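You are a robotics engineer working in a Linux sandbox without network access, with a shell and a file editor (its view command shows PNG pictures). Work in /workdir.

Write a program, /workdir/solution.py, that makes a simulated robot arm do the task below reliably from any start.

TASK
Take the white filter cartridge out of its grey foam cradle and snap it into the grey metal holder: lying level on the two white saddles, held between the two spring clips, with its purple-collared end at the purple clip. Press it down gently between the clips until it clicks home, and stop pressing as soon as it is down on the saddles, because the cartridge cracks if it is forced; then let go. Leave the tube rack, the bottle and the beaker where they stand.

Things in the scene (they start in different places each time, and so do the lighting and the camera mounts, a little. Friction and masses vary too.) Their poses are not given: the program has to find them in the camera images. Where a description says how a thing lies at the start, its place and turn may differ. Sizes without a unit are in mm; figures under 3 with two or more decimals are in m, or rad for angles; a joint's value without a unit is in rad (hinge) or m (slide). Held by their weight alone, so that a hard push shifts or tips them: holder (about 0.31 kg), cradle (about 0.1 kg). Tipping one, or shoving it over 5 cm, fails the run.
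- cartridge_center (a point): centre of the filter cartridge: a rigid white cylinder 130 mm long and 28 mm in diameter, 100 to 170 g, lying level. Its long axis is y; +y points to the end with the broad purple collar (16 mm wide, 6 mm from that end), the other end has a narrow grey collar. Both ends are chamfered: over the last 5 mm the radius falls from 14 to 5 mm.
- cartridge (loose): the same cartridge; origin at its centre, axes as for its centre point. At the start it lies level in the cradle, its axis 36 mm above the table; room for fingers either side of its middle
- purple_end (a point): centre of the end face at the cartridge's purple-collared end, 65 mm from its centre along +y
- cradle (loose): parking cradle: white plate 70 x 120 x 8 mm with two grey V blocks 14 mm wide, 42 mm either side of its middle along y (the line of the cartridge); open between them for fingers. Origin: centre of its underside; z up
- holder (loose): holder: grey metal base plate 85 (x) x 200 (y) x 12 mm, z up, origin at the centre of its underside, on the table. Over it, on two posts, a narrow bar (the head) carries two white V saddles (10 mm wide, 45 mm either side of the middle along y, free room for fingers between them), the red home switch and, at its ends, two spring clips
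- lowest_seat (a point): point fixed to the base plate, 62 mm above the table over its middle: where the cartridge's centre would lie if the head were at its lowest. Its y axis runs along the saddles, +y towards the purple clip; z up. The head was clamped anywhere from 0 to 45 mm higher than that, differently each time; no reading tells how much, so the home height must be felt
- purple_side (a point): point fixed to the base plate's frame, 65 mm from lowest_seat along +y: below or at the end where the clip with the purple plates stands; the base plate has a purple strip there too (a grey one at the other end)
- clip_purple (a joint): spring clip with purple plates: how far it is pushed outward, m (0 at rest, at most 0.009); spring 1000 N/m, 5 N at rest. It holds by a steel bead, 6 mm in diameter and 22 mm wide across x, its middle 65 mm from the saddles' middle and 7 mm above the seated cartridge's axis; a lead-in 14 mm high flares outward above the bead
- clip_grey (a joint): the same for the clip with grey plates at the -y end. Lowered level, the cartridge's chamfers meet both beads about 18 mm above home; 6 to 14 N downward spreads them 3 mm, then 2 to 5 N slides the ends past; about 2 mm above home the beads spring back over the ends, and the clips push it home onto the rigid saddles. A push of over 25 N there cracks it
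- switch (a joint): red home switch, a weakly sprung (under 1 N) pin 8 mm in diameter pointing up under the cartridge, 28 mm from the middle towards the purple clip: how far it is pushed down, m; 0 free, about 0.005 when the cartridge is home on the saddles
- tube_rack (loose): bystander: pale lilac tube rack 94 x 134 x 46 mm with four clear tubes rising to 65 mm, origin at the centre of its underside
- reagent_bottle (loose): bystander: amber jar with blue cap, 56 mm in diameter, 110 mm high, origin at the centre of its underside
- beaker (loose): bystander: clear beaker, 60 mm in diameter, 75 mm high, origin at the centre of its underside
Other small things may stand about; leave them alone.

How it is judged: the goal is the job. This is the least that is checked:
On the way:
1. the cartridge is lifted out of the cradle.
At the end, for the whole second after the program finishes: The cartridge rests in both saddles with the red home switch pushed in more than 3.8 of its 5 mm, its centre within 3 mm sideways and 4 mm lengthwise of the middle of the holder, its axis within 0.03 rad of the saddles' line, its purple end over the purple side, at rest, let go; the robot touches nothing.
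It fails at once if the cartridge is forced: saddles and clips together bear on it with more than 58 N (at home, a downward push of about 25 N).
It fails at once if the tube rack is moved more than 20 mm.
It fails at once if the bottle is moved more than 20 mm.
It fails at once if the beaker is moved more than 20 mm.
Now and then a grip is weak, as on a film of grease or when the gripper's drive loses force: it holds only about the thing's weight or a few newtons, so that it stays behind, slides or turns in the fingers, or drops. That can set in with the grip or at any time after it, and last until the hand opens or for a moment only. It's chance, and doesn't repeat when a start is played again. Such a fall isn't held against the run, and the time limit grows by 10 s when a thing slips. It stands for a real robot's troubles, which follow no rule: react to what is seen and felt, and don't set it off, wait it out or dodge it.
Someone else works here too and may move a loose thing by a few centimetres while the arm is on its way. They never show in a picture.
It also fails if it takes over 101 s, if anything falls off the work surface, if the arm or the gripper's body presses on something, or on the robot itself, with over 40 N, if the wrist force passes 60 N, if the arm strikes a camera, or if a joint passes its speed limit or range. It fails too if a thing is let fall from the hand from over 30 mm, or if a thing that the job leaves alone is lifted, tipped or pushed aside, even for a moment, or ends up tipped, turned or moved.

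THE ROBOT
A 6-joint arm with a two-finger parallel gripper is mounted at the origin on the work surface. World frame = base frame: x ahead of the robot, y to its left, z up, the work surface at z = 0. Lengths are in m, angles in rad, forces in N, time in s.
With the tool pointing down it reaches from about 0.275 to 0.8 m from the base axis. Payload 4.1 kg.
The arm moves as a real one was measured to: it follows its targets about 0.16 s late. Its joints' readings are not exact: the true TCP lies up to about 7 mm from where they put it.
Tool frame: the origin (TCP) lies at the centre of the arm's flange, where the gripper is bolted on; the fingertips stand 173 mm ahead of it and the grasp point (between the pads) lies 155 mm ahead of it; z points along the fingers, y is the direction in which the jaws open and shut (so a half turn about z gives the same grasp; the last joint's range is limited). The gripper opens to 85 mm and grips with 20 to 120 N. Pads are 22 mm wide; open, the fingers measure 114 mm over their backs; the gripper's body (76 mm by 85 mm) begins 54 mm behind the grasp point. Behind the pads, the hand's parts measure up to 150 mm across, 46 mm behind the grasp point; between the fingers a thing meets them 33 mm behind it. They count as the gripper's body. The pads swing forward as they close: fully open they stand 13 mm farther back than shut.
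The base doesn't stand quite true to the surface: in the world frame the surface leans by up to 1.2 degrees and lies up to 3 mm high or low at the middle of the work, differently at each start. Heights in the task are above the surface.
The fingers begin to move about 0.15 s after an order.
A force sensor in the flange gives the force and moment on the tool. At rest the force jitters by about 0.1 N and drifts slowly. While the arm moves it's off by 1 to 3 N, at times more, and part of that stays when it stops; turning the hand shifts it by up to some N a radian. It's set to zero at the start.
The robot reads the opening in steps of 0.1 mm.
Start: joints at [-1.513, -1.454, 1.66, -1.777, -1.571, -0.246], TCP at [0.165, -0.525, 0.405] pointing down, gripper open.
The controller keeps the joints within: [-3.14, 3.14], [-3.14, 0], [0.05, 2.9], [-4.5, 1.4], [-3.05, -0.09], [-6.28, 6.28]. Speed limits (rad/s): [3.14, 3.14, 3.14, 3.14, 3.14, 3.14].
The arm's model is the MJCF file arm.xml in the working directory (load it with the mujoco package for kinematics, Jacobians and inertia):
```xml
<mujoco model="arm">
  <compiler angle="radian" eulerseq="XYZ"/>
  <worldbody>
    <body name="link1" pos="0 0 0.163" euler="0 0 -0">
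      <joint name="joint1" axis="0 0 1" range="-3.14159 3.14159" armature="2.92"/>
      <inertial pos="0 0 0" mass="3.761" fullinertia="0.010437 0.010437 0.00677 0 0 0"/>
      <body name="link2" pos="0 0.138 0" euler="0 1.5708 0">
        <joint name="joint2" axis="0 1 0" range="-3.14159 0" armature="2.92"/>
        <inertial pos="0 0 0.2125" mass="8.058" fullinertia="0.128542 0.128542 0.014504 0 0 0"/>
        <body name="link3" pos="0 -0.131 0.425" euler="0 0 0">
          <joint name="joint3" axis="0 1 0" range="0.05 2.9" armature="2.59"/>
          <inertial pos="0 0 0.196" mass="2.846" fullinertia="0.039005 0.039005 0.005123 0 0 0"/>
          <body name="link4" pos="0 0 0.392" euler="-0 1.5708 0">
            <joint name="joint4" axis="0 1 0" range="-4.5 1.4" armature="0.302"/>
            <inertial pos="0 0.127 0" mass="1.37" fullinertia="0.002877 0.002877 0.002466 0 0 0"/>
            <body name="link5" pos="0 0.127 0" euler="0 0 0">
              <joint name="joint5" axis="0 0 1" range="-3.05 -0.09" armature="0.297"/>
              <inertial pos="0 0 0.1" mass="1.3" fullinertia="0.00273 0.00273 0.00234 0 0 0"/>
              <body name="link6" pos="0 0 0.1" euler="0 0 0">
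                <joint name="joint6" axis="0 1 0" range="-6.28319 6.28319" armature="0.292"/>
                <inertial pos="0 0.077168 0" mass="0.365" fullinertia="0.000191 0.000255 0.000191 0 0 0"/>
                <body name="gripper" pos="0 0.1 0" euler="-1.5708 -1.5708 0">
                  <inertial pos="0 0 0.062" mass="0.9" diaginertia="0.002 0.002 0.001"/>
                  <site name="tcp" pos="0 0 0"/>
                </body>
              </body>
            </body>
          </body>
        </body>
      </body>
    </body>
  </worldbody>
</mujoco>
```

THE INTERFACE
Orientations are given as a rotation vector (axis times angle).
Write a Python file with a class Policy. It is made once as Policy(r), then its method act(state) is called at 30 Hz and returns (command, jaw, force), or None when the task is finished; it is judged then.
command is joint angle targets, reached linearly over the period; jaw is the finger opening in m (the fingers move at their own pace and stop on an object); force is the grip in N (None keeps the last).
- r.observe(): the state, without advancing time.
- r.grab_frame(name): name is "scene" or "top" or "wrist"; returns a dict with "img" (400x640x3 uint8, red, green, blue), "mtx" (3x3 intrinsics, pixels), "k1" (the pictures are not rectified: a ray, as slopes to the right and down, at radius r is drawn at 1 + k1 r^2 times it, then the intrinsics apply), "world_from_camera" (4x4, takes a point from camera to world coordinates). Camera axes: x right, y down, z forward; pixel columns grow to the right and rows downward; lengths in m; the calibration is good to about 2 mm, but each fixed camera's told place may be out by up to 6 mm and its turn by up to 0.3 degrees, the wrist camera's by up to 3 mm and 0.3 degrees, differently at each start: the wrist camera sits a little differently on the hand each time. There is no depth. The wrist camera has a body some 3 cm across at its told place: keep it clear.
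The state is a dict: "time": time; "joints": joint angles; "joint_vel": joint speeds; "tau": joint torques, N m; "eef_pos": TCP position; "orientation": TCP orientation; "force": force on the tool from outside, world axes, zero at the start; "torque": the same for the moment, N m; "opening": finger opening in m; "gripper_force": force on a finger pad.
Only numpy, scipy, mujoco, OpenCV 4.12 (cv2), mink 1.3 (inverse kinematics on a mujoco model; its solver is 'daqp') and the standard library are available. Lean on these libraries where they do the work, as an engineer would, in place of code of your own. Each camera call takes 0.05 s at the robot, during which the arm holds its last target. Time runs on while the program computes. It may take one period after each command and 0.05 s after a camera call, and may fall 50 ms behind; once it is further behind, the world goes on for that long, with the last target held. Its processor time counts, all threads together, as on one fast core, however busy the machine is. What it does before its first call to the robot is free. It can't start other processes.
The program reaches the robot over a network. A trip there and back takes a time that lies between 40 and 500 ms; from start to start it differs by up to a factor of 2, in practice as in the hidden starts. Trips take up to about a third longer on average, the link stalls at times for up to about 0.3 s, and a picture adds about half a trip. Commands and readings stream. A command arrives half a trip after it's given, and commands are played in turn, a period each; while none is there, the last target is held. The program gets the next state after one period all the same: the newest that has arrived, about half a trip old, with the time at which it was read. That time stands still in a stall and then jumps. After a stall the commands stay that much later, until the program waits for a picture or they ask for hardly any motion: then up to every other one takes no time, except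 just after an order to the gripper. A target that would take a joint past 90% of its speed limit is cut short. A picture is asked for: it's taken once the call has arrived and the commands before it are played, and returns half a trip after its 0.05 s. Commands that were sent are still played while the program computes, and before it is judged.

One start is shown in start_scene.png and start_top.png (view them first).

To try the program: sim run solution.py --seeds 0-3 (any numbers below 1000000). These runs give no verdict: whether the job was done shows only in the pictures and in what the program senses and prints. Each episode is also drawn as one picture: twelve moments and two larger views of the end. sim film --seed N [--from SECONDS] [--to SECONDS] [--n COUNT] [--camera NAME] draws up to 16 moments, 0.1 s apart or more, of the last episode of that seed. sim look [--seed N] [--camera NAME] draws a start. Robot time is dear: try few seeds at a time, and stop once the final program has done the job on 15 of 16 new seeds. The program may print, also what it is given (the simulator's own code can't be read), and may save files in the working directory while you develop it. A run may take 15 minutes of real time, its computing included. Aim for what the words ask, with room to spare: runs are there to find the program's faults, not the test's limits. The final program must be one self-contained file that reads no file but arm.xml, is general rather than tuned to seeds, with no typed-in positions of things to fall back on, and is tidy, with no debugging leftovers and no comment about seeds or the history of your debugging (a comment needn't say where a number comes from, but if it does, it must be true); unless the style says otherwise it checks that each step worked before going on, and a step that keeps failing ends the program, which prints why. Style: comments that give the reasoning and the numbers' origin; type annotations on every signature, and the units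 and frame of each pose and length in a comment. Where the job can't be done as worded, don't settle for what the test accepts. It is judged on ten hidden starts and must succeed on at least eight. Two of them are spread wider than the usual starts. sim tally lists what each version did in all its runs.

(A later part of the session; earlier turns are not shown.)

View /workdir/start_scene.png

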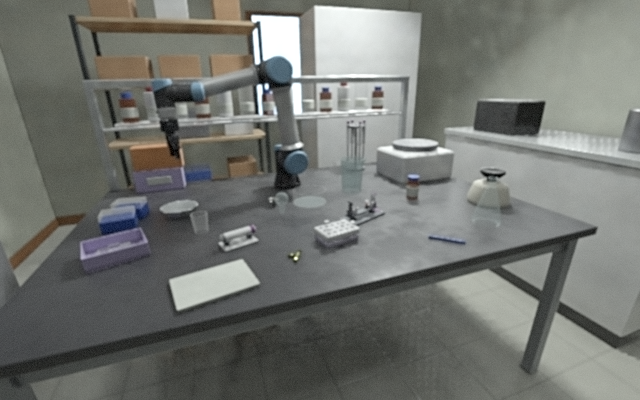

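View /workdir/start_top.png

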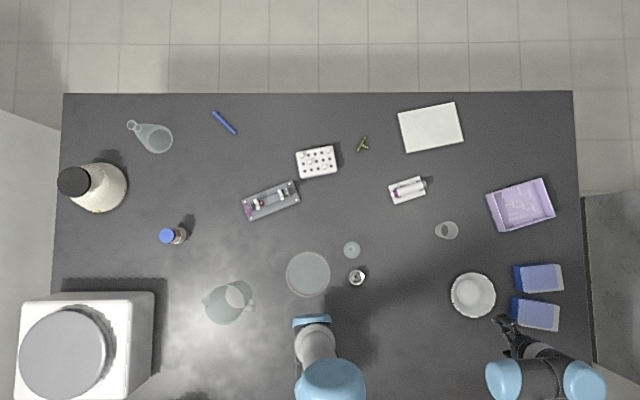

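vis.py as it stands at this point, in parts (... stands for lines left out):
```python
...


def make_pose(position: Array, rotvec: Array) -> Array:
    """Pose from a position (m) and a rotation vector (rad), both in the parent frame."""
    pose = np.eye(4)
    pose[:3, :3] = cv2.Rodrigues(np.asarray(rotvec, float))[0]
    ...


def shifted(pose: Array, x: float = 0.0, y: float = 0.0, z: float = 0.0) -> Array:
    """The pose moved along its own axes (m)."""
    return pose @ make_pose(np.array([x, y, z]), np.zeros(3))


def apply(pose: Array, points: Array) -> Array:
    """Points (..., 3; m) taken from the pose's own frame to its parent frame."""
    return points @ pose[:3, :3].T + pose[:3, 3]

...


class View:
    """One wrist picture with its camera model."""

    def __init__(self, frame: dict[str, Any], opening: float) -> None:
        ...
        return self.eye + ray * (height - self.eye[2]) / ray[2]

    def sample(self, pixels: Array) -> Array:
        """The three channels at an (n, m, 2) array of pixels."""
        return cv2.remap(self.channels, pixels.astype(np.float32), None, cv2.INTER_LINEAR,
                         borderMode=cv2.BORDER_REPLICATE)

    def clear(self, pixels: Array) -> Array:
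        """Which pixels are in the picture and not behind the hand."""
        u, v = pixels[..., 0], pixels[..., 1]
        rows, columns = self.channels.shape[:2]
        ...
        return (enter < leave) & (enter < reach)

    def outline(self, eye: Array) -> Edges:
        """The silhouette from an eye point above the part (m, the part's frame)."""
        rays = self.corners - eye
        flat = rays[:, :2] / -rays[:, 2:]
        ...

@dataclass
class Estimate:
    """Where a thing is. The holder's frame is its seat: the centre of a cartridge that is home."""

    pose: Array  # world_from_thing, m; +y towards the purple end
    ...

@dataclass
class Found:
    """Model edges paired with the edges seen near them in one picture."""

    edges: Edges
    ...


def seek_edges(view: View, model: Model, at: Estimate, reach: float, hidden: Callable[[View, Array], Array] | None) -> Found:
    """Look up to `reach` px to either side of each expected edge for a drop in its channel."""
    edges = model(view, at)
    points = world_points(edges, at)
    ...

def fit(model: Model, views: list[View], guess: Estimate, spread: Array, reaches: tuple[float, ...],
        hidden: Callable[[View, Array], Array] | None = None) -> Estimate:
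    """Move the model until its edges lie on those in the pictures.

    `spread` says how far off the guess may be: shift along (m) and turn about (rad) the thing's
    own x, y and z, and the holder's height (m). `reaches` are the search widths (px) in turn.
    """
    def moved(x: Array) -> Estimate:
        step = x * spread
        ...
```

```bash
cd /workdir; cat > solution.py <<'E'
"""Take the filter cartridge out of its cradle and snap it into the holder.

Seeing. Everything is found with the wrist camera, by fitting the outlines of small 3D models to
the edges in the picture. Just before the press, the held cartridge and the holder are measured
in one picture, so the errors of the camera's mounting and of the joint readings cancel.

Feeling. The pictures only say where to slow down. The press ends on the force: the click pulls
the cartridge down, and the force that comes back after it is the saddles'.

Frames. A pose is a 4x4 matrix in m, world_from_thing unless its name or comment says otherwise.
  cartridge: origin at its centre, +y to the purple end, z up.
  seat: the holder's frame here; it is the cartridge's frame when the cartridge is home.
  base: the seat frame lowered to the underside of the holder's base plate.
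  hand: origin at the grasp point, axes as the cartridge's in a perfect grip. The jaws move
        along x, the fingers point along -z and the camera looks down on the purple end.
"""
from __future__ import annotations

from collections import deque
from collections.abc import Callable, Generator
from dataclasses import dataclass, replace
from typing import Any

import cv2
import mink
import mujoco
import numpy as np
from scipy.optimize import least_squares
from scipy.spatial import ConvexHull
from scipy.spatial.transform import Rotation

Array = np.ndarray
Span = tuple[float, float]
Steps = Generator[None, None, Any]  # a piece of the job; it yields once per control period

MM = 1e-3  # m
ALONG = np.array([0.0, 1.0, 0.0])
UP = np.array([0.0, 0.0, 1.0])


# ------------------------------------------------------------------------------------------------
# Poses
# ------------------------------------------------------------------------------------------------


def make_pose(position: Array, rotvec: Array) -> Array:
    """Pose from a position (m) and a rotation vector (rad), both in the parent frame."""
    pose = np.eye(4)
    pose[:3, :3] = cv2.Rodrigues(np.asarray(rotvec, float))[0]
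    pose[:3, 3] = position
    return pose


def shifted(pose: Array, x: float = 0.0, y: float = 0.0, z: float = 0.0) -> Array:
    """The pose moved along its own axes (m)."""
    return pose @ make_pose(np.array([x, y, z]), np.zeros(3))


def raised_to(pose: Array, height: float) -> Array:
    """The pose moved straight up to world z = height (m), if it is lower."""
    return make_pose(max(height - pose[2, 3], 0.0) * UP, np.zeros(3)) @ pose


def apply(pose: Array, points: Array) -> Array:
    """Points (..., 3; m) taken from the pose's own frame to its parent frame."""
    return points @ pose[:3, :3].T + pose[:3, 3]


def unit(vectors: Array) -> Array:
    return vectors / np.maximum(np.linalg.norm(vectors, axis=-1, keepdims=True), 1e-12)


def heading(pose: Array) -> float:
    """Direction of the pose's y axis about the world's z, from the world's y (rad)."""
    return float(np.arctan2(-pose[0, 1], pose[1, 1]))


def wrapped(angle: float) -> float:
    """The angle (rad) brought into -pi..pi."""
    return (angle + np.pi) % (2 * np.pi) - np.pi


def rolled(pose: Array, up: Array) -> Array:
    """The pose turned about its own y axis until its z is nearest to `up` (parent frame)."""
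    out = pose.copy()
    out[:3, 0] = unit(np.cross(pose[:3, 1], up))
    out[:3, 2] = np.cross(out[:3, 0], pose[:3, 1])
    return out


def near(a: Array, b: Array, shift: float | Array, angle: float) -> bool:
    """Whether pose b lies within `shift` (m, on each of a's axes) and `angle` (rad) of pose a.

    Only the y axes are compared, as a cylinder's roll means nothing.
    """
    b_in_a = np.linalg.inv(a) @ b
    return bool(np.all(np.abs(b_in_a[:3, 3]) < shift) and b_in_a[1, 1] > np.cos(angle))


def path(start: Array, goal: Array, turn: float) -> Callable[[float], Array]:
    """Poses on the straight way from start (0) to goal (1), turning by `turn` (rad) about z."""
    tilt = Rotation.from_matrix((make_pose(np.zeros(3), turn * UP) @ start)[:3, :3].T @ goal[:3, :3]).as_rotvec()

    def at(share: float) -> Array:
        pose = make_pose(np.zeros(3), share * turn * UP) @ start @ make_pose(np.zeros(3), share * tilt)
        pose[:3, 3] = start[:3, 3] + share * (goal[:3, 3] - start[:3, 3])
        return pose

    return at


# ------------------------------------------------------------------------------------------------
# Pictures
# ------------------------------------------------------------------------------------------------

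BRIGHT, PURPLE, RED = range(3)  # the channels of a View


class View:
    """One wrist picture with its camera model."""

    def __init__(self, frame: dict[str, Any], opening: float, camera_from_hand: Array) -> None:
        r, g, b = cv2.split(frame["img"].astype(np.float32))
        # Green parts white from purple best; the two differences are near zero on all greys.
        self.channels = cv2.merge([g, np.minimum(r, b) - g, r - np.maximum(g, b)])
        self.mtx = np.asarray(frame["mtx"], float)  # px
        self.k1 = float(frame["k1"])
        self.camera = np.asarray(frame["world_from_camera"], float)  # m
        self.eye = self.camera[:3, 3]  # m, world
        self.hand = self.camera @ camera_from_hand  # m, world_from_hand as the picture was taken
        self.opening = opening  # m, between the pads

    def project(self, points: Array) -> Array:
        """Pixels (column, row) of points (m, world)."""
        local = (points - self.eye) @ self.camera[:3, :3]
        slope = local[..., :2] / np.maximum(local[..., 2:], 0.01)
        # The distortion polynomial folds back far outside the picture, hence the cap.
        r2 = np.minimum(np.sum(slope * slope, axis=-1, keepdims=True), 4.0)
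        return slope * (1 + self.k1 * r2) * self.mtx[[0, 1], [0, 1]] + self.mtx[:2, 2]

    def points_at(self, pixel: Array, heights: Array) -> Array:
        """The points (m, world) on a pixel's sight line at each world z in `heights` (m)."""
        slope = cv2.undistortPoints(np.array([[pixel]], float), self.mtx, np.array([self.k1, 0, 0, 0]))
        ray = self.camera[:3, :3] @ np.append(slope.ravel(), 1.0)
        return self.eye + ray * (heights[:, None] - self.eye[2]) / ray[2]

    def sample(self, pixels: Array) -> Array:
        """The three channels at an (n, m, 2) array of pixels."""
        return cv2.remap(self.channels, pixels.astype(np.float32), None, cv2.INTER_LINEAR,
                         borderMode=cv2.BORDER_REPLICATE)

    def clear(self, pixels: Array) -> Array:
        """Which pixels are in the picture and not behind the hand."""
        u, v = pixels[..., 0], pixels[..., 1]
        rows, columns = self.channels.shape[:2]
        # Read off wrist pictures, less a margin: open fingers begin at row 250, and higher as
        # they shut and swing forward; the palm begins at row 340. The pads are about 0.15 m from
        # the camera, and 10 px allow for its mounting.
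        fingers = 235 + 15 * self.opening / 0.085
        gap = self.mtx[0, 0] * self.opening / 2 / 0.15 - 10
        between = (np.abs(u - self.mtx[0, 2]) < gap) & (v < 340)
        return (u > 4) & (u < columns - 5) & (v > 4) & ((v < fingers) | between)

    def patches(self, channel: int, level: float) -> list[Array]:
        """Centres (px) of the eight largest patches in which the channel passes the level."""
        mask = cv2.GaussianBlur(self.channels[..., channel], (3, 3), 0) > level
        count, _, stats, centres = cv2.connectedComponentsWithStats(mask.astype(np.uint8))
        largest = sorted(range(1, count), key=lambda i: -stats[i, cv2.CC_STAT_AREA])[:8]
        return [centres[i] for i in largest if stats[i, cv2.CC_STAT_AREA] >= 3]


# ------------------------------------------------------------------------------------------------
# Models: the outlines that a camera should see
# ------------------------------------------------------------------------------------------------


@dataclass
class Estimate:
    """Where a thing is."""

    pose: Array  # m, world_from_cartridge or world_from_seat
    height: float = 0.0  # m, holder only: the seat's z in the base frame
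    match: float = 0.0  # share of the expected outline that was seen where it should be


@dataclass
class Edges:
    """Points on a thing's outlines, in its own frame (in the base frame where on_base is 1)."""

    point: Array  # (n, 3) m
    along: Array  # (n, 3) direction of the outline
    out: Array  # (n, 3) direction to the side on which the channel is lower
    channel: Array  # (n,)
    weight: Array  # (n,)
    on_base: Array  # (n,) 0 or 1

    @staticmethod
    def make(point: Array, along: Array, out: Array, channel: int, weight: float = 1.0,
             on_base: bool = False) -> Edges:
        ones = np.ones(len(point), int)
        return Edges(point, along * ones[:, None], out * ones[:, None], channel * ones, weight * ones, on_base * ones)

    @staticmethod
    def join(pieces: list[Edges]) -> Edges:
        return Edges(*(np.concatenate(column) for column in zip(*(vars(p).values() for p in pieces))))

    def where(self, keep: Array) -> Edges:
        return Edges(*(column[keep] for column in vars(self).values()))

    def in_world(self, at: Estimate) -> Array:
        """The points (m, world)."""
        return apply(at.pose, self.point - self.on_base[:, None] * at.height * UP)


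Model = Callable[[View, Estimate], Edges]


class Solid:
    """A convex part, given by its corners (mm, the thing's frame, or the base frame if on_base)."""

    def __init__(self, corners: list[tuple[float, float, float]], channel: int | None = None,
                 weight: float = 1.0, on_base: bool = False, step: float = 2.5) -> None:
        self.corners = np.array(corners, float) * MM  # m
        self.planes = np.unique(ConvexHull(self.corners).equations.round(9), axis=0)
        self.channel = channel  # None: too dull to track, but it hides what is behind it
        self.weight = weight
        self.on_base = on_base
        self.step = step * MM  # m between the points of its outline

    def hides(self, eye: Array, points: Array, reach: float | Array = 1.0) -> Array:
        """Which sight lines enter the part within `reach` times the way from eye to point.

        Eye and points are in m, in the part's frame.
        """
        above = self.planes[:, :3] @ eye + self.planes[:, 3]
        rate = (points - eye) @ self.planes[:, :3].T
        crossing = -above / np.where(np.abs(rate) < 1e-12, 1e-12, rate)
        enter = np.where(rate < 0, crossing, 0.0).max(axis=1)
        leave = np.where(rate >= 0, crossing, np.inf).min(axis=1)
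        return (enter < leave) & (enter < reach)

    def outline(self, eye: Array) -> Edges:
        """The silhouette from an eye point above the part (m, the part's frame)."""
        rays = self.corners - eye
        hull = cv2.convexHull((rays[:, :2] / -rays[:, 2:]).astype(np.float32), returnPoints=False)
        start = self.corners[hull.ravel()]
        side = np.roll(start, -1, axis=0) - start
        counts = np.maximum(1, np.round(np.linalg.norm(side, axis=1) / self.step)).astype(int)
        share = np.concatenate([(np.arange(n) + 0.5) / n for n in counts])
        start, side = np.repeat(start, counts, axis=0), np.repeat(side, counts, axis=0)
        point = start + share[:, None] * side
        out = unit(np.cross(side, point - eye))
        out *= np.sign(np.sum(out * (point - self.corners.mean(axis=0)), axis=1))[:, None]
        return Edges.make(point, unit(side), out, self.channel, self.weight, self.on_base)


def box(x: Span, y: Span, z: Span) -> list[tuple[float, float, float]]:
    """Corners of a box (mm, in the frame of its spans)."""
    return [(a, b, c) for a in x for b in y for c in z]


def post(x: float, y: float, radius: float, z: Span) -> list[tuple[float, float, float]]:
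    """Corners of an upright cylinder (mm, in the frame of its arguments)."""
    angles = np.arange(14) * 2 * np.pi / 14
    return [(x + radius * np.cos(a), y + radius * np.sin(a), c) for a in angles for c in z]


def holder_solids() -> list[Solid]:
    """The holder's shape (mm; seat frame, base frame for the plate and what is on it).

    The main sizes are the task's. The rest was measured by fitting this model to wrist pictures;
    the parts that only hide others are rough. Weights are low where the contrast is poor.
    """
    solids = [
        Solid(box((-42.3, 42.3), (-100, 100), (8.3, 9.3)), BRIGHT, 0.3, True, 8),  # plate, below its bevel
        Solid(box((-25, 25), (81.3, 97), (12, 12.4)), PURPLE, 0.7, True, 4),  # purple strip
        Solid(post(0, 28, 3.8, (-21.5, -10)), RED),  # switch
        Solid(box((-13, 13), (-85, 85), (-45, -35))),  # bar
    ]
    arm = [(0, -19.8), (15.6, -4.2), (19.85, -8.45), (4.25, -24.05)]  # (x, z) of half a saddle's V
    lead_in = [(63, 8), (65, 7), (72, 21), (70, 22)]  # (y, z)
    backing = [(66.7, 9.3), (69.2, 7.8), (76.2, 21.3), (73.7, 22.8)]  # (y, z), coloured plate behind it
    for end in (-1, 1):
        saddle = (40 * end, 50.1 * end)
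        solids += [
            Solid(box((-13, 13), saddle, (-35, -18.2)), BRIGHT, 0.5),  # saddle's foot
            Solid(box((-13, 13), (65 * end, 72 * end), (-35, 8))),  # clip's leaf
            Solid([(x, y * end, z) for y, z in lead_in for x in (-11, 11)]),
            Solid([(x, y * end, z) for y, z in backing for x in (-13.1, 13.1)], PURPLE if end > 0 else None, 0.7),
        ]
        for side in (-1, 1):
            solids += [
                Solid([(side * x, y, z) for x, z in arm for y in saddle], BRIGHT),
                Solid(post(32 * side, 88.2 * end, 4.8, (14.4, 15.4)), BRIGHT, 0.7, True),  # screw head
            ]
    return solids


HOLDER_SOLIDS = holder_solids()
# The cartridge with 3 mm to spare all round (mm, cartridge frame), for what it hides.
CARTRIDGE_SOLID = Solid([(x, z, y) for x, y, z in post(0, 0, 17, (-67, 67))])
RADIUS = 14 * MM  # m, the cartridge's body
COLLAR_RADIUS = 14.2 * MM  # m; the collars stand just proud of the body


def holder_model(cartridge: Array | None = None) -> Model:
    """The holder's outlines, less those behind a cartridge at the given pose (m, world)."""
    tracked = [i for i, solid in enumerate(HOLDER_SOLIDS) if solid.channel is not None]

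    def model(view: View, at: Estimate) -> Edges:
        eye = apply(np.linalg.inv(at.pose), view.eye)  # m, seat frame
        to_base = at.height * UP  # m; adding it takes a point from the seat to the base frame
        pieces = [HOLDER_SOLIDS[i].outline(eye + HOLDER_SOLIDS[i].on_base * to_base) for i in tracked]
        edges = Edges.join(pieces)
        owner = np.repeat(tracked, [len(p.point) for p in pieces])
        # An edge is of use if nothing is before it and nothing of its own colour right behind it
        # (but for the plate, which is much darker than the white parts and under them all).
        beside = edges.point - edges.on_base[:, None] * to_base + MM * edges.out  # m, seat frame
        keep = np.ones(len(beside), bool)
        for i, solid in enumerate(HOLDER_SOLIDS[1:], 1):
            offset = solid.on_base * to_base
            reach = np.where(edges.channel == solid.channel, np.inf, 1.0)
            keep &= (owner == i) | ~solid.hides(eye + offset, beside + offset, reach)
        if cartridge is not None:
            local = np.linalg.inv(cartridge)
            keep &= ~CARTRIDGE_SOLID.hides(apply(local, view.eye), apply(local, edges.in_world(at)))
        return edges.where(keep)

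    return model


def cartridge_model(view: View, at: Estimate) -> Edges:
    """The cartridge's long sides and the rims of its collars (y in mm, cartridge frame)."""
    eye = apply(np.linalg.inv(at.pose), view.eye)  # m, cartridge frame
    facing = np.arctan2(eye[0], eye[2])  # rad round the axis
    grazing = np.arccos(min(RADIUS / np.hypot(eye[0], eye[2]), 1.0))  # rad from there to the sides
    pieces = []
    for angle in (facing - grazing, facing + grazing):
        out = np.array([np.sin(angle), 0.0, np.cos(angle)])
        # The white body counts for less: it is hard to tell from the cradle's white plate.
        pieces.append(Edges.make(RADIUS * out + np.arange(-48, 41, 3)[:, None] * MM * ALONG, ALONG, out, BRIGHT, 0.6))
        pieces.append(Edges.make(COLLAR_RADIUS * out + np.arange(45, 58, 2)[:, None] * MM * ALONG, ALONG, out, PURPLE))
    angles = facing + np.linspace(-0.7, 0.7, 13) * grazing
    radial = np.stack([np.sin(angles), 0 * angles, np.cos(angles)], axis=1)
    # The purple collar's rims are the task's; the grey collar's was measured in pictures.
    for y, darker in ((43, ALONG), (59, -ALONG), (-51, -ALONG)):
        pieces.append(Edges.make(COLLAR_RADIUS * radial + y * MM * ALONG, np.cross(radial, ALONG), darker, BRIGHT))
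    return Edges.join(pieces)


# ------------------------------------------------------------------------------------------------
# Fitting a model to pictures
# ------------------------------------------------------------------------------------------------


@dataclass
class Found:
    """Model edges paired with the edges seen near them in one picture."""

    edges: Edges
    pixel: Array  # (n, 2) px, where the edge was seen
    normal: Array  # (n, 2) unit vector across the edge, in the picture
    expected: float  # summed weight of all the edges that were looked for


def seek_edges(view: View, model: Model, at: Estimate, reach: float) -> Found:
    """Look up to `reach` px to either side of each expected edge for a drop in its channel."""
    edges = model(view, at)
    edges = edges.where(view.clear(view.project(edges.in_world(at))))
    points = edges.in_world(at)  # m, world
    pixel = view.project(points)
    if len(pixel) == 0:
        return Found(edges, pixel, pixel, 0.0)
    along = unit(view.project(points + MM * edges.along @ at.pose[:3, :3].T) - pixel)
    outward = view.project(points + MM * edges.out @ at.pose[:3, :3].T) - pixel
    normal = along[:, ::-1] * [1, -1]
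    normal *= np.sign(np.sum(normal * outward, axis=1))[:, None]

    steps = np.arange(-reach - 1.5, reach + 1.6, 0.5)  # px
    across = pixel[:, None] + steps[:, None] * normal[:, None]
    rows = np.arange(len(pixel))
    profile = sum(view.sample(across + k * along[:, None]) for k in (-0.8, 0.0, 0.8))[rows, :, edges.channel] / 3
    drop, steps = profile[:, :-4] - profile[:, 4:], steps[2:-2]  # the fall over 2 px
    peak = (drop[:, 1:-1] >= drop[:, :-2]) & (drop[:, 1:-1] > drop[:, 2:])
    merit = peak * drop[:, 1:-1] / (1 + (steps[1:-1] / reach) ** 2)  # prefer the strong and the near
    best = merit.argmax(axis=1) + 1
    before, top, after = (drop[rows, best + k] for k in (-1, 0, 1))
    offset = steps[best] + 0.25 * (after - before) / np.maximum(2 * top - before - after, 1e-6)  # parabola's top
    seen = peak[rows, best - 1] & (top > 9)  # grey levels, clear of the pictures' noise
    found = edges.where(seen)
    found.weight = found.weight * np.minimum(top[seen] / 30, 1.0)  # faint edges may be shadows
    return Found(found, (pixel + offset[:, None] * normal)[seen], normal[seen], float(edges.weight.sum()))


def fit(model: Model, views: list[View], guess: Estimate, spread: Array) -> Estimate:
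    """Move the model until its edges lie on those in the pictures.

    `spread` says how far off the guess may be: the shift along (m) and the turn about (rad) the
    thing's own x, y and z, and the holder's height (m). The match is that of the worst picture.
    """
    def moved(x: Array) -> Estimate:
        step = x * spread
        return Estimate(guess.pose @ make_pose(step[:3], step[3:6]), guess.height + step[6])

    def misses(x: Array) -> list[Array]:
        at = moved(x)
        return [np.sum((v.project(f.edges.in_world(at)) - f.pixel) * f.normal, axis=1) for v, f in zip(views, found)]

    def residuals(x: Array) -> Array:
        # A Cauchy loss on the edges, but not on the prior. Neighbouring points share their
        # errors, so each counts as good to 1 px although it is found much more finely.
        miss, scale = np.concatenate(misses(x)), reach / 4
        weight = np.concatenate([f.edges.weight for f in found])
        return np.concatenate([np.sign(miss) * scale * np.sqrt(weight * np.log1p((miss / scale) ** 2)), x])

    x = np.zeros(7)
    for reach in (8.0, 5.0, 3.0, 2.0):  # px
        found = [seek_edges(v, model, moved(x), reach) for v in views]
        x = least_squares(residuals, x, method="lm", max_nfev=40, xtol=1e-3, ftol=1e-3).x
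    # The floor of 30 points keeps a thing that is nearly out of sight from matching by chance.
    match = min(f.edges.weight[np.abs(m) < 1.2].sum() / max(f.expected, 30.0) for f, m in zip(found, misses(x)))
    return replace(moved(x), match=float(match))


# Spreads for fit(): x, y, z (m), turns about them (rad), holder's height (m); the thing's frame.
HOLDER_NEW = np.array([0.01, 0.01, 0.01, 0.012, 0.012, 0.1, 0.01])  # the surface leans 0.02 rad at most
HOLDER_KNOWN = np.array([0.003, 0.003, 0.0007, 0.003, 0.002, 0.02, 0.0004])  # it can only have slid
CARTRIDGE_LEVEL = np.array([0.01, 0.01, 0.006, 0.012, 0.0, 0.1, 0.0])
CARTRIDGE_ANY = np.array([0.01, 0.01, 0.01, 0.1, 0.0, 0.1, 0.0])
# In wrist pictures true fits matched 0.55 to 0.95, and fits to the wrong thing less than 0.4.
GOOD_MATCH = 0.45


# ------------------------------------------------------------------------------------------------
# Finding things without a guess
# ------------------------------------------------------------------------------------------------


def level_poses(heights: Array) -> Array:
    """Level poses (n, 4, 4; m, world) at each world z in `heights` (m), a heading every 3 degrees."""
    poses = np.tile(np.eye(4), (len(heights), 120, 1, 1))
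    poses[..., :3, :3] = Rotation.from_euler("z", np.arange(0, 360, 3)[:, None], degrees=True).as_matrix()
    poses[..., 2, 3] = np.asarray(heights)[:, None]
    return poses.reshape(-1, 4, 4)


def anchored(view: View, poses: Array, mark: Array, pixel: Array) -> Array:
    """The poses (m, world) slid level until their point `mark` (m, own frame) is at the pixel."""
    now = poses[:, :3, :3] @ mark + poses[:, :3, 3]
    out = poses.copy()
    out[:, :3, 3] += view.points_at(pixel, now[:, 2]) - now
    return out


def probe(view: View, poses: Array, points: Array) -> tuple[Array, Array]:
    """Channels (pose, point, 3) at points (m, own frame) of each pose, and which are in sight."""
    pixels = view.project(points @ poses[:, :3, :3].transpose(0, 2, 1) + poses[:, None, :3, 3])
    return view.sample(pixels), view.clear(pixels)


def best_fit(model: Model, view: View, poses: Array, scores: Array, spread: Array, tries: int) -> Estimate | None:
    """Fit from the best few of the poses (m, world) that differ; None if nothing matches."""
    scores, best = scores.copy(), None
    for _ in range(tries):
        if not np.any(scores > 0):
            break
        pose = poses[scores.argmax()]
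        # A holder stands on the surface, so its height starts as its z; a cartridge has none.
        found = fit(model, [view], Estimate(pose, pose[2, 3]), spread)
        if found.match > (GOOD_MATCH if best is None else best.match):
            best = found
        close = np.linalg.norm(poses[:, :3, 3] - pose[:3, 3], axis=1) < 0.012  # m
        scores[close & (poses[:, :3, 1] @ pose[:3, 1] > np.cos(0.12))] = 0.0
    return best


def find_holder(view: View, cartridge: Array | None = None) -> Estimate | None:
    """From each red patch, two white saddles and the purple strip must lie in line.

    `cartridge` is the pose (m, world) of a cartridge that hides part of the picture.
    """
    pin = np.array([0, 28, -12]) * MM  # m, seat frame, like the probes
    saddles = [(x, y, -9) for y in (45, -45) for x in (-15, -8, 8, 15)]
    bar = [(x, y, -35) for y in (-15, 0) for x in (-8, 8)]
    strip = np.array([(x, 89, 12) for x in (-20, -7, 7, 20)]) * MM  # m, base frame
    poses, scores = [np.empty((0, 4, 4))], [np.empty(0)]
    for pixel in view.patches(RED, 40):
        # The seat is 62 to 107 mm above the surface, which may seem 10 mm high or low.
        placed = anchored(view, level_poses(np.arange(52, 121, 5) * MM), pin, pixel)
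        head, _ = probe(view, placed, np.array(saddles + bar) * MM)
        bases = placed.copy()
        bases[:, 2, 3] = 0.0
        purple = probe(view, bases, strip)[0][..., PURPLE].mean(axis=1)
        white = head[:, :8, BRIGHT].reshape(-1, 2, 4).mean(axis=2).min(axis=1) - head[:, 8:, BRIGHT].mean(axis=1)
        poses.append(placed)
        scores.append(white + purple)
    return best_fit(holder_model(cartridge), view, np.concatenate(poses), np.concatenate(scores), HOLDER_NEW, 3)


def find_cartridge(view: View, poses: Array, spread: Array) -> Estimate | None:
    """Try each of the poses (m, world) with its collar on each purple patch."""
    collar = np.array([0, 51, 12]) * MM  # m, cartridge frame
    top = ((-10, 10), (0, 14), (10, 10))  # (x, z) mm on the upper side
    # Pairs of points (mm, cartridge frame): the channel is higher at the first than at the second.
    pairs = [((x, 40, z), (x, 46, z), BRIGHT) for x, z in top]
    pairs += [((x, y, z), (x, beyond, z), PURPLE) for x, z in top for y, beyond in ((45, 41), (57, 61))]
    pairs += [((x, -46, z), (x, -56, z), BRIGHT) for x, z in top] * 2
    pairs += [((10 * s, y, 8), (18 * s, y, 0), BRIGHT) for s in (-1, 1) for y in (-42, -20, 0, 20, 37)]
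    high, low, channel = (np.array(column) for column in zip(*pairs))
    each = np.arange(len(pairs))
    tried, scores = [np.empty((0, 4, 4))], [np.empty(0)]
    for pixel in view.patches(PURPLE, 25):
        placed = anchored(view, poses, collar, pixel)
        (first, in_sight), (second, _) = probe(view, placed, high * MM), probe(view, placed, low * MM)
        # The cap (grey levels) keeps one strong edge, such as the cradle's, from outvoting the rest.
        tried.append(placed)
        scores.append((np.clip((first - second)[:, each, channel], -50, 50) * in_sight).sum(axis=1))
    return best_fit(cartridge_model, view, np.concatenate(tried), np.concatenate(scores), spread, 5)


# ------------------------------------------------------------------------------------------------
# The arm
# ------------------------------------------------------------------------------------------------

PERIOD = 1 / 30  # s
# m; the grasp point is 155 mm ahead of the flange, and the camera is on the tool's +x side.
HAND_FROM_TCP = np.array([[0, 1, 0, 0], [1, 0, 0, 0], [0, 0, -1, 0.155], [0, 0, 0, 1]], float)
GRIP_FORCE = 70.0  # N, five times the 14 N that the clips may take
OPEN = 0.085  # m
EMPTY_BELOW = 0.020  # m; the pads sink in, so that the opening on the cartridge reads about 26 mm


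class Setback(Exception):
    """A step did not work. The job is taken up again from a safe state."""


class Arm:
    """Straight moves of the hand, the gripper, the wrist camera and the force sensor."""

    def __init__(self, robot: Any) -> None:
        self.config = mink.Configuration(mujoco.MjModel.from_xml_path("arm.xml"))
        self.task = mink.FrameTask("tcp", "site", position_cost=1.0, orientation_cost=1.0)
        self.robot = robot
        self.state = robot.observe()
        self.config.update(self.state["joints"])
        self.hand = self.measured_hand()  # m, world_from_hand as commanded
        # m; the arm is still, so the picture and the state belong to the same pose.
        self.camera_from_hand = np.linalg.inv(robot.grab_frame("wrist")["world_from_camera"]) @ self.hand
        self.jaw = OPEN  # m, as commanded
        self.holding = False
        self.forces: deque[Array] = deque([self.state["force"]], maxlen=8)  # N, world
        self.zero = np.zeros(3)  # N, world: the reading when nothing bears on the hand
        self.stale = 0  # periods since the last new reading

    def sense(self, state: dict[str, Any]) -> None:
        self.stale = self.stale + 1 if state["time"] == self.state["time"] else 0
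        self.state = state
        if not self.stale:
            self.forces.append(np.asarray(state["force"]))

    def measured_hand(self) -> Array:
        """world_from_hand (m) by the newest joint readings."""
        return make_pose(self.state["eef_pos"], self.state["orientation"]) @ np.linalg.inv(HAND_FROM_TCP)

    def push(self) -> float:
        """How hard the hand presses down (N); the median of three readings, against spikes."""
        return float(np.median([force[2] for force in list(self.forces)[-3:]]) - self.zero[2])

    def check_hold(self) -> None:
        if self.holding and self.state["opening"] < EMPTY_BELOW:
            self.holding = False
            raise Setback("the cartridge is no longer between the fingers")

    def aim(self, hand: Array) -> None:
        """Make `hand` (m, world) the target. It must be close to the last one."""
        self.task.set_target(mink.SE3.from_matrix(hand @ HAND_FROM_TCP))
        for _ in range(2):
            self.config.integrate_inplace(mink.solve_ik(self.config, [self.task], 1.0, "daqp", 1e-6), 1.0)
        if np.linalg.norm(self.task.compute_error(self.config)) > 0.003:  # m and rad
            self.hand = self.config.get_transform_frame_to_world("tcp", "site").as_matrix() @ np.linalg.inv(HAND_FROM_TCP)
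            raise Setback("the place is out of the arm's reach")
        self.hand = hand

    def wait(self, seconds: float) -> Steps:
        for _ in range(round(seconds / PERIOD)):
            yield

    def move(self, goal: Array, speed: float = 0.5) -> Steps:
        """Minimum-jerk move to `goal` (m, world_from_hand), at `speed` (m/s) at the most."""
        turn = wrapped(heading(goal) - heading(self.hand))  # rad
        swing = np.arctan2(goal[1, 3], goal[0, 3]) - np.arctan2(self.hand[1, 3], self.hand[0, 3])  # rad, joint 1
        last_joint = self.config.q[5] + swing - turn  # rad, about where it would end
        if abs(last_joint) > 5.6:  # its range ends at 6.28: go the other way round
            turn += 2 * np.pi * np.sign(last_joint)
        at = path(self.hand, goal, turn)
        distance = np.linalg.norm(goal[:3, 3] - self.hand[:3, 3])  # m
        tilt = np.arccos(min(goal[:3, 2] @ self.hand[:3, 2], 1.0))  # rad
        # The profile peaks at 1.875 times its mean speed, and at 5.77 distance / time^2, which is
        # held to 1 m/s^2. The last joint gets 2 of its 3.14 rad/s, a tilt 0.8 rad/s.
        seconds = max(0.2, np.sqrt(5.77 * distance),
                      1.875 * max(distance / speed, abs(turn) / 2, abs(turn - swing) / 2, tilt / 0.8))
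        for u in np.linspace(0, 1, int(seconds / PERIOD) + 2)[1:]:
            self.check_hold()
            self.aim(at(u**3 * (10 - 15 * u + 6 * u * u)))
            yield

    def feel(self, goal: Array, speed: float, enough: Callable[[float], bool]) -> Steps:
        """Creep to `goal` (m, world_from_hand) at `speed` (m/s) until enough(push in N).

        Returns whether it stopped on the force. The arm gives about 1 mm to 11 N and answers
        some 0.5 s late, so each mm/s can add about 5 N to the force at which it is told to stop.
        """
        at = path(self.hand, goal, wrapped(heading(goal) - heading(self.hand)))
        count = int(np.linalg.norm(goal[:3, 3] - self.hand[:3, 3]) / speed / PERIOD) + 1
        done = 0
        while done < count:
            self.check_hold()
            if enough(self.push()):
                # The target has run ahead: take it back to where the hand was at that reading.
                self.aim(self.measured_hand())
                return True
            if self.stale < 3:  # never go on blind while the link stalls
                done += 1
                self.aim(at(done / count))
            yield
        return False

    def tare(self, load: float = 0.0) -> Steps:
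        """Zero the force at rest, with `load` (N) hanging in the hand. Its bias varies with the pose."""
        yield from self.wait(0.3)
        self.zero = np.mean(self.forces, axis=0) + load * UP

    def set_jaw(self, opening: float) -> Steps:
        """Order an opening (m) and give the fingers their 0.15 s delay and their stroke."""
        self.holding = False
        self.jaw = opening
        yield from self.wait(0.45)

    def look(self) -> Steps:
        """Let the arm catch up with its target, and return a wrist View."""
        yield from self.wait(0.27)
        frame = self.robot.grab_frame("wrist")
        self.sense(self.robot.observe())
        self.check_hold()
        return View(frame, self.state["opening"], self.camera_from_hand)


# ------------------------------------------------------------------------------------------------
# The job
# ------------------------------------------------------------------------------------------------

ATTEMPTS = 5
WEIGHT = 1.3  # N, the middle of the cartridge's 100 to 170 g
CARRY_SPEED = 0.3  # m/s
# Places to search from: the hand's radius from the base (m) and its bearing (rad), world frame.
# From 0.40 m up, one picture covers about 0.45 m outwards by 1.1 m across.
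LOOKOUTS = ((0.52, 0.0), (0.52, 0.6), (0.52, -0.6), (0.64, 0.0), (0.38, 0.0))
LOOKOUT_HEIGHT = 0.40  # m, world z of the hand
# Heights of the cartridge's centre (m, seat frame).
HOVER = 48 * MM  # cartridge and fingertips clear the lead-ins, which end 23 mm up
ENTRY = 24 * MM  # between the lead-ins, 6 mm before the chamfers meet the beads
ON_BEADS = 16 * MM  # where it comes to lie when it is let go before the beads are spread
SPREAD = 7 * MM  # the beads ride on the end faces, and the hard part of the push is over
SLOW_FROM = 3.5 * MM  # the click comes at 2 mm
LOWEST = -3.5 * MM  # the saddles must have been felt by here


class Policy:
    """Runs the job as a generator, one step for each call of act()."""

    def __init__(self, r: Any) -> None:
        self.arm = Arm(r)
        self.holder: Estimate | None = None
        self.cartridge: Estimate | None = None  # where it was last seen
        self.cradle_z: float | None = None  # m, world z of the cartridge as it first lay
        self.lifted_from: Array | None = None  # m, world_from_cartridge; set while it is in the air
        self.grip = np.eye(4)  # m, hand_from_cartridge as last seen
        self.steps = self.job()

    def act(self, state: dict[str, Any]) -> tuple[Array, float, float] | None:
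        self.arm.sense(state)
        try:
            next(self.steps)
        except StopIteration:
            return None
        return self.arm.config.q.copy(), self.arm.jaw, GRIP_FORCE

    def job(self) -> Steps:
        for attempt in range(ATTEMPTS):
            try:
                if attempt > 0:
                    yield from self.make_safe()
                if self.holder is None or self.cartridge is None:
                    yield from self.survey()
                    yield from self.locate_holder()
                yield from self.locate_cartridge()
                yield from self.grasp()
                if not self.between_clips():
                    yield from self.lift()
                    yield from self.line_up()
                yield from self.press_home()
                yield from self.let_go()
                print("Done: the cartridge is home in the holder.")
                return
            except Setback as why:
                print(f"Attempt {attempt + 1}, at {self.arm.state['time']:.1f} s: {why}.")
        print(f"Stopped: the job failed {ATTEMPTS} times, for the reasons above.")

    # Getting about

    def safe_height(self) -> float:
        """World z (m) at which the hand and a held cartridge clear the 110 mm bottle and the holder."""
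        seat = 0.115 if self.holder is None else self.holder.pose[2, 3]  # m; if unknown, the highest
        return max(0.145, seat + HOVER)

    def travel(self, goal: Array) -> Steps:
        """Take the hand to `goal` (m, world): up, over and down, as far as it is below the safe height."""
        height = self.safe_height()
        speed = CARRY_SPEED if self.arm.holding else 0.6  # m/s
        if self.arm.hand[2, 3] < height - 5 * MM:
            yield from self.arm.move(raised_to(self.arm.hand, height), speed)
        if goal[2, 3] < height - 5 * MM:
            yield from self.arm.move(raised_to(goal, height), speed)
        yield from self.arm.move(goal, speed)

    def hand_for(self, cartridge: Array) -> Array:
        """world_from_hand (m) that puts the held cartridge at the given pose (m, world)."""
        return cartridge @ np.linalg.inv(self.grip)

    def over_seat(self, height: float) -> Array:
        """world_from_hand (m) that puts the held cartridge `height` (m) above the seat."""
        return self.hand_for(shifted(self.holder.pose, z=height))

    def between_clips(self) -> bool:
        """Whether the cartridge was last seen on the beads, on the saddles or in between."""
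        # m, seat frame: the beads are 22 mm wide, and the height covers -4 to 28 mm.
        return near(shifted(self.holder.pose, z=12 * MM), self.cartridge.pose, np.array([10, 8, 16]) * MM, 0.2)

    # Looking

    def search_cartridge(self, view: View) -> Estimate | None:
        """Find the loose cartridge: in the cradle at first, later wherever it may have fallen."""
        if self.cradle_z is None:
            return find_cartridge(view, level_poses(np.array([30, 42]) * MM), CARTRIDGE_LEVEL)
        seat = self.holder.pose[2, 3]  # m, world
        heights = self.cradle_z + np.array([-22, -11, 0, 20]) * MM  # m, world; the first is the table's
        return find_cartridge(view, level_poses(np.append(heights, [seat, seat + ON_BEADS])), CARTRIDGE_ANY)

    def survey(self) -> Steps:
        """Find from high up whichever of the two things is missing."""
        for radius, bearing in LOOKOUTS:
            position = np.array([radius * np.cos(bearing), radius * np.sin(bearing), LOOKOUT_HEIGHT])  # m, world
            yield from self.travel(make_pose(position, (bearing - np.pi / 2) * UP))  # camera outwards
            view = yield from self.arm.look()
            self.holder = self.holder or find_holder(view)
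            self.cartridge = self.cartridge or self.search_cartridge(view)
            if self.holder and self.cartridge:
                return
        raise Setback(f"the {'cartridge' if self.holder else 'holder'} is nowhere to be seen")

    def locate_holder(self) -> Steps:
        """Measure the holder from close by; from its side, so that parallax shows the head's height."""
        side = 1.0 if apply(np.linalg.inv(self.holder.pose), self.arm.hand[:3, 3])[0] > 0 else -1.0
        # m, seat frame: far enough aside and back that neither fingers nor cartridge hide it.
        for x, z in ((0.08 * side, 0.08), (-0.08 * side, 0.08), (0.11 * side, 0.15)):
            yield from self.travel(shifted(self.holder.pose, x, -0.045, z))
            view = yield from self.arm.look()
            if self.arm.holding:
                self.measure_grip(view)
            found = find_holder(view, self.cartridge.pose)
            if found is None and self.track_holder(view):  # the switch may be covered
                return
            if found is not None:
                self.holder = found
                return
        raise Setback("the holder is not where it was seen")

    def track_holder(self, view: View) -> bool:
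        """Refine the holder's pose past the cartridge. False if it is no longer about there."""
        found = fit(holder_model(self.cartridge.pose), [view], self.holder, HOLDER_KNOWN)
        if found.match > GOOD_MATCH:
            self.holder = found
        return found.match > GOOD_MATCH

    def locate_cartridge(self) -> Steps:
        """Find the cartridge in two pictures that agree, so that it is known to lie still."""
        earlier: View | None = None
        for _ in range(5):
            expected = self.cartridge.pose
            above = make_pose(expected[:3, 3], heading(expected) * UP)
            # m, cartridge frame: the second picture is from 50 mm further along, for parallax.
            aside = shifted(above, 0.0, -0.045 if earlier is None else 0.005, 0.07)
            yield from self.travel(raised_to(aside, self.safe_height()))
            view = yield from self.arm.look()
            self.cartridge = self.search_cartridge(view)
            if self.cartridge is None:
                raise Setback("the cartridge is not where it was last seen")
            if earlier is not None:
                spread = CARTRIDGE_LEVEL if self.cradle_z is None else CARTRIDGE_ANY
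                both = fit(cartridge_model, [earlier, view], self.cartridge, spread)
                if both.match > GOOD_MATCH and near(expected, both.pose, np.array([4, 4, 10]) * MM, 0.2):
                    self.cartridge = both
                    self.cradle_z = self.cradle_z or both.pose[2, 3]
                    return
            earlier = view if earlier is None else None
        raise Setback("the cartridge keeps moving")

    def measure_grip(self, view: View) -> bool:
        """See how the cartridge lies in the hand. Returns whether it has slipped since the last look."""
        last = self.grip
        found = fit(cartridge_model, [view], Estimate(view.hand @ last), CARTRIDGE_ANY)
        if found.match < 0.7:
            # The pads let it slide up or down (m) and pivot (rad); the collar's place gives the rest.
            poses = np.array([view.hand @ make_pose(z * UP, np.array([pitch, 0.0, yaw]))
                              for z in np.arange(-16, 17, 4) * MM
                              for pitch in np.linspace(-0.7, 0.7, 15) for yaw in (-0.1, 0.0, 0.1)])
            other = find_cartridge(view, poses, CARTRIDGE_ANY)
            found = other if other is not None and other.match > found.match + 0.05 else found
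        grip = rolled(np.linalg.inv(view.hand) @ found.pose, UP)
        if found.match < GOOD_MATCH or not near(np.eye(4), grip, np.array([8, 25, 25]) * MM, 0.8):
            raise Setback("the cartridge cannot be made out in the hand")
        self.grip = grip
        self.cartridge = replace(found, pose=view.hand @ grip)
        return not near(last, grip, 2.5 * MM, 0.06)  # several times the scatter of the measurement

    # Handling

    def grasp(self) -> Steps:
        """Bring the fingers down round the cartridge's middle and close them."""
        for _ in range(3):
            pose = rolled(self.cartridge.pose, self.holder.pose[:3, 2])  # m, world
            # The fingertips reach 17 mm past the grasp point. Cradle and holder have room for that;
            # on the table the axis is 14 mm up, so the hand stays 9 mm higher and feels its way.
            has_room = abs(pose[2, 3] - self.cradle_z) < 6 * MM or self.between_clips()
            # The grip's x is the camera's sideways error: the pads centre what they hold.
            goal = shifted(pose, x=-self.grip[0, 3], z=0.0 if has_room else 9 * MM)
            if not near(goal, self.arm.hand, np.array([6, 25, 25]) * MM, 0.7):  # not yet between the fingers
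                if not has_room and self.hand_meets_holder(goal):
                    raise Setback("the cartridge lies too close to the holder for the hand")
                self.arm.jaw = 0.060 if has_room else 0.044  # m; narrow, to keep off its neighbours
                yield from self.arm.move(shifted(goal, z=0.04), 0.2)
                view = yield from self.arm.look()
                if not self.still_there(view, pose):
                    continue
            if has_room:
                yield from self.arm.move(goal, 0.08)
            else:
                yield from self.arm.tare()
                yield from self.arm.feel(goal, 7 * MM, lambda push: push > 4.0)
                if not near(goal, self.arm.hand, 5 * MM, 0.1):
                    raise Setback("something beside the cartridge is in the fingers' way")
            view = yield from self.arm.look()
            if not self.still_there(view, pose):
                continue
            yield from self.arm.tare()
            yield from self.arm.set_jaw(0.0)
            self.arm.holding = True
            self.grip = rolled(np.linalg.inv(view.hand) @ self.cartridge.pose, UP)
            self.measure_grip((yield from self.arm.look()))
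            return
        raise Setback("the cartridge keeps moving")

    def still_there(self, view: View, expected: Array) -> bool:
        """Look for the cartridge again; whether it is at `expected` (m, world) within the pads' play."""
        spread = np.array([0.005, 0.005, 0.002, 0.01, 0.0, 0.05, 0.0])  # as for fit(); it keeps its level
        found = fit(cartridge_model, [view], Estimate(expected), spread)
        if found.match < GOOD_MATCH:
            raise Setback("the cartridge has been moved")
        self.cartridge = found
        return near(expected, found.pose, 3 * MM, 0.03)

    def hand_meets_holder(self, hand: Array) -> bool:
        """Whether the hand at `hand` (m, world), or on its way down there, would touch the holder's head."""
        # mm, hand frame: half-widths across and along the cartridge, at heights from finger to body.
        layers = ((32, 12, -15), (45, 18, 15), (70, 20, 46), (45, 40, 54))
        points = np.array([(a * x, b * y, z) for x, y, z in layers for a in np.linspace(-1, 1, 7) for b in (-1, 0, 1)])
        x, y, z = apply(np.linalg.inv(self.holder.pose) @ hand, points * MM).T / MM  # mm, seat frame
        bar_and_saddles = (np.abs(x) < np.where(np.abs(y) > 36, 22, 15)) & (np.abs(y) < 87) & (z < np.where(np.abs(y) > 36, 0, -8))
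        clips = (np.abs(x) < 15) & (np.abs(np.abs(y) - 70) < 10) & (z < 25)
        return bool(np.any(bar_and_saddles | clips))

    def lift(self) -> Steps:
        """Lift the cartridge clear, and see that it came along unmoved."""
        self.lifted_from = self.cartridge.pose
        yield from self.arm.move(shifted(self.arm.hand, z=0.03), 0.1)
        if self.measure_grip((yield from self.arm.look())):
            raise Setback("the cartridge slipped in the fingers as it was lifted")

    def line_up(self) -> Steps:
        """Carry the cartridge to the holder and bring it between the lead-ins."""
        yield from self.travel(self.over_seat(HOVER))
        for _ in range(6):
            view = yield from self.arm.look()
            self.measure_grip(view)
            if not self.track_holder(view):
                print("The holder has been moved: looking for it again.")
                yield from self.arm.move(self.over_seat(HOVER), CARRY_SPEED)
                yield from self.locate_holder()
                yield from self.travel(self.over_seat(HOVER))
            elif near(shifted(self.holder.pose, z=ENTRY), self.cartridge.pose, 2 * MM, 0.03):
                yield from self.arm.move(self.over_seat(ENTRY))
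                yield from self.arm.tare(WEIGHT)
                return
            elif near(shifted(self.holder.pose, z=(HOVER + ENTRY) / 2), self.cartridge.pose, np.array([4, 4, 18]) * MM, 0.06):
                # The lead-ins leave 5 mm at each end, so the rest is made good on the way down.
                yield from self.arm.tare(WEIGHT)
                yield from self.arm.feel(self.over_seat(ENTRY), 20 * MM, lambda push: push > 4.0)
            else:
                yield from self.arm.move(self.over_seat(HOVER), CARRY_SPEED)
        raise Setback("the cartridge could not be lined up with the holder")

    def press_home(self) -> Steps:
        """Press the cartridge through the clips onto the saddles; take a fresh grip if it slides."""
        self.lifted_from = None  # from here on the clips would catch it
        for _ in range(4):
            if near(np.eye(4), self.grip, np.array([8, 8, 12]) * MM, 0.12):
                trouble = yield from self.press()
            else:
                # Off-centre or aslant it would be levered round, so it is only laid on the beads.
                yield from self.arm.feel(self.over_seat(ON_BEADS), 4 * MM, lambda push: push > 1.5)
                trouble = "it lies askew in the fingers"
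            if trouble is None:
                return
            print(f"Taking a fresh grip on the cartridge: {trouble}.")
            yield from self.arm.set_jaw(0.040)  # m; it cannot roll off the beads between the pads
            view = yield from self.arm.look()
            self.cartridge = find_cartridge(view, level_poses(self.holder.pose[2, 3] + np.arange(0, 21, 4) * MM), CARTRIDGE_ANY)
            if self.cartridge is None or not self.track_holder(view) or not self.between_clips():
                raise Setback("the cartridge did not stay between the clips")
            yield from self.grasp()
        raise Setback("the cartridge would not go home")

    def press(self) -> Steps:
        """One push. Returns None once the saddles are felt, or else what went wrong."""
        arm = self.arm
        if apply(np.linalg.inv(self.holder.pose), self.cartridge.pose[:3, 3])[2] > SPREAD + 2 * MM:
            # Spreading the beads takes 14 N at the most.
            if (yield from arm.feel(self.over_seat(SPREAD), 4 * MM, lambda push: push > 17.0)):
                return "it jammed above the beads"
            # A slide in the fingers feels just like the slide past the beads; only a picture tells.
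            view = yield from arm.look()
            if self.measure_grip(view):
                return "it slid in the fingers"
            self.track_holder(view)

        least = np.inf  # N, the smallest push so far

        def on_saddles(push: float) -> bool:
            # Sliding takes 2 to 5 N. Then the click pulls, and the saddles push back: a rise
            # from a pull to 3 N is theirs, and so is 9 N in any case.
            nonlocal least
            least = min(least, push)
            return push > (3.0 if least < -1.0 else 9.0)

        felt = False
        for height, speed in ((SLOW_FROM, 2.5 * MM), (LOWEST, 1.2 * MM)):  # m, m/s
            goal = self.over_seat(height)
            if not felt and goal[2, 3] < arm.hand[2, 3]:
                felt = yield from arm.feel(goal, speed, on_saddles)
        view = yield from arm.look()
        self.measure_grip(view)
        self.track_holder(view)
        if self.is_home():
            return None
        return "it stopped short of the saddles" if felt else "it slid in the fingers"

    def is_home(self) -> bool:
        """Whether the cartridge was last seen on the seat. Within 2 mm of it the clips do the rest."""
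        return near(self.holder.pose, self.cartridge.pose, np.array([2.0, 3.0, 2.5]) * MM, 0.04)

    def let_go(self) -> Steps:
        """Open, rise clear, and see that the cartridge stayed home."""
        yield from self.arm.set_jaw(0.060)  # m
        yield from self.arm.move(shifted(self.arm.hand, z=HOVER), 0.12)
        view = yield from self.arm.look()
        self.cartridge = fit(cartridge_model, [view], self.cartridge, CARTRIDGE_LEVEL)
        if self.cartridge.match < GOOD_MATCH or not self.track_holder(view) or not self.is_home():
            raise Setback("the cartridge is not home after it was let go")

    def make_safe(self) -> Steps:
        """After a setback: set down whatever is held, where it came from, and rise with the hand open."""
        arm = self.arm
        if arm.holding and self.lifted_from is not None:
            above = self.hand_for(shifted(self.lifted_from, z=0.015))
            is_near = near(above, arm.hand, np.array([30, 30, 60]) * MM, 0.9)
            yield from arm.move(above, 0.1) if is_near else self.travel(above)
            yield from arm.wait(0.5)
            yield from arm.tare(WEIGHT)
            yield from arm.feel(self.hand_for(self.lifted_from), 7 * MM, lambda push: push > 2.0)
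            self.cartridge = Estimate(self.lifted_from)
        elif self.lifted_from is not None:  # it fell: start the search under the hand
            self.cartridge = Estimate(arm.hand - np.outer([0, 0, arm.hand[2, 3] - self.cradle_z, 0], [0, 0, 0, 1]))
        self.lifted_from = None
        if arm.holding:
            yield from arm.set_jaw(0.044)  # m
        yield from arm.move(raised_to(arm.hand, self.safe_height()), 0.2)
        yield from arm.set_jaw(OPEN)
E
cat > t3.py <<'E'
import pickle,time,glob;from solution import *
np.set_printoptions(precision=1,suppress=True,linewidth=170)
def show(e): return 'None' if e is None else f"{e.pose[:3,3]*1e3} yaw {heading(e.pose)*1e3:.0f} ax {e.pose[2,1]*1e3:.0f} h {e.height*1e3:.1f} m {e.match:.2f}"
import solution; solution.GOOD_MATCH=0.2
for n in ['p1_0.4466','p1_0.4482','p2_781','p2_811']:
    fr=pickle.load(open(f'd/{n}.pkl','rb'))[0]
    for i,f in enumerate(fr):
        if f['tag'] in('top','scene'): continue
        v=View(f,f['st']['opening'],np.eye(4));t=time.process_time()
        h=find_holder(v);t1=time.process_time();c=find_cartridge(v,level_poses(np.array([.03,.042])),CARTRIDGE_LEVEL);t2=time.process_time();c2=find_cartridge(v,level_poses(np.array([.014,.025,.036,.056,.095,.111])),CARTRIDGE_ANY)
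        print(n,i,f['tag'],'|',show(h),'|',show(c),'|',show(c2),round(t1-t,2),round(t2-t1,2),round(time.process_time()-t2,2))
E
OMP_NUM_THREADS=1 python t3.py
```

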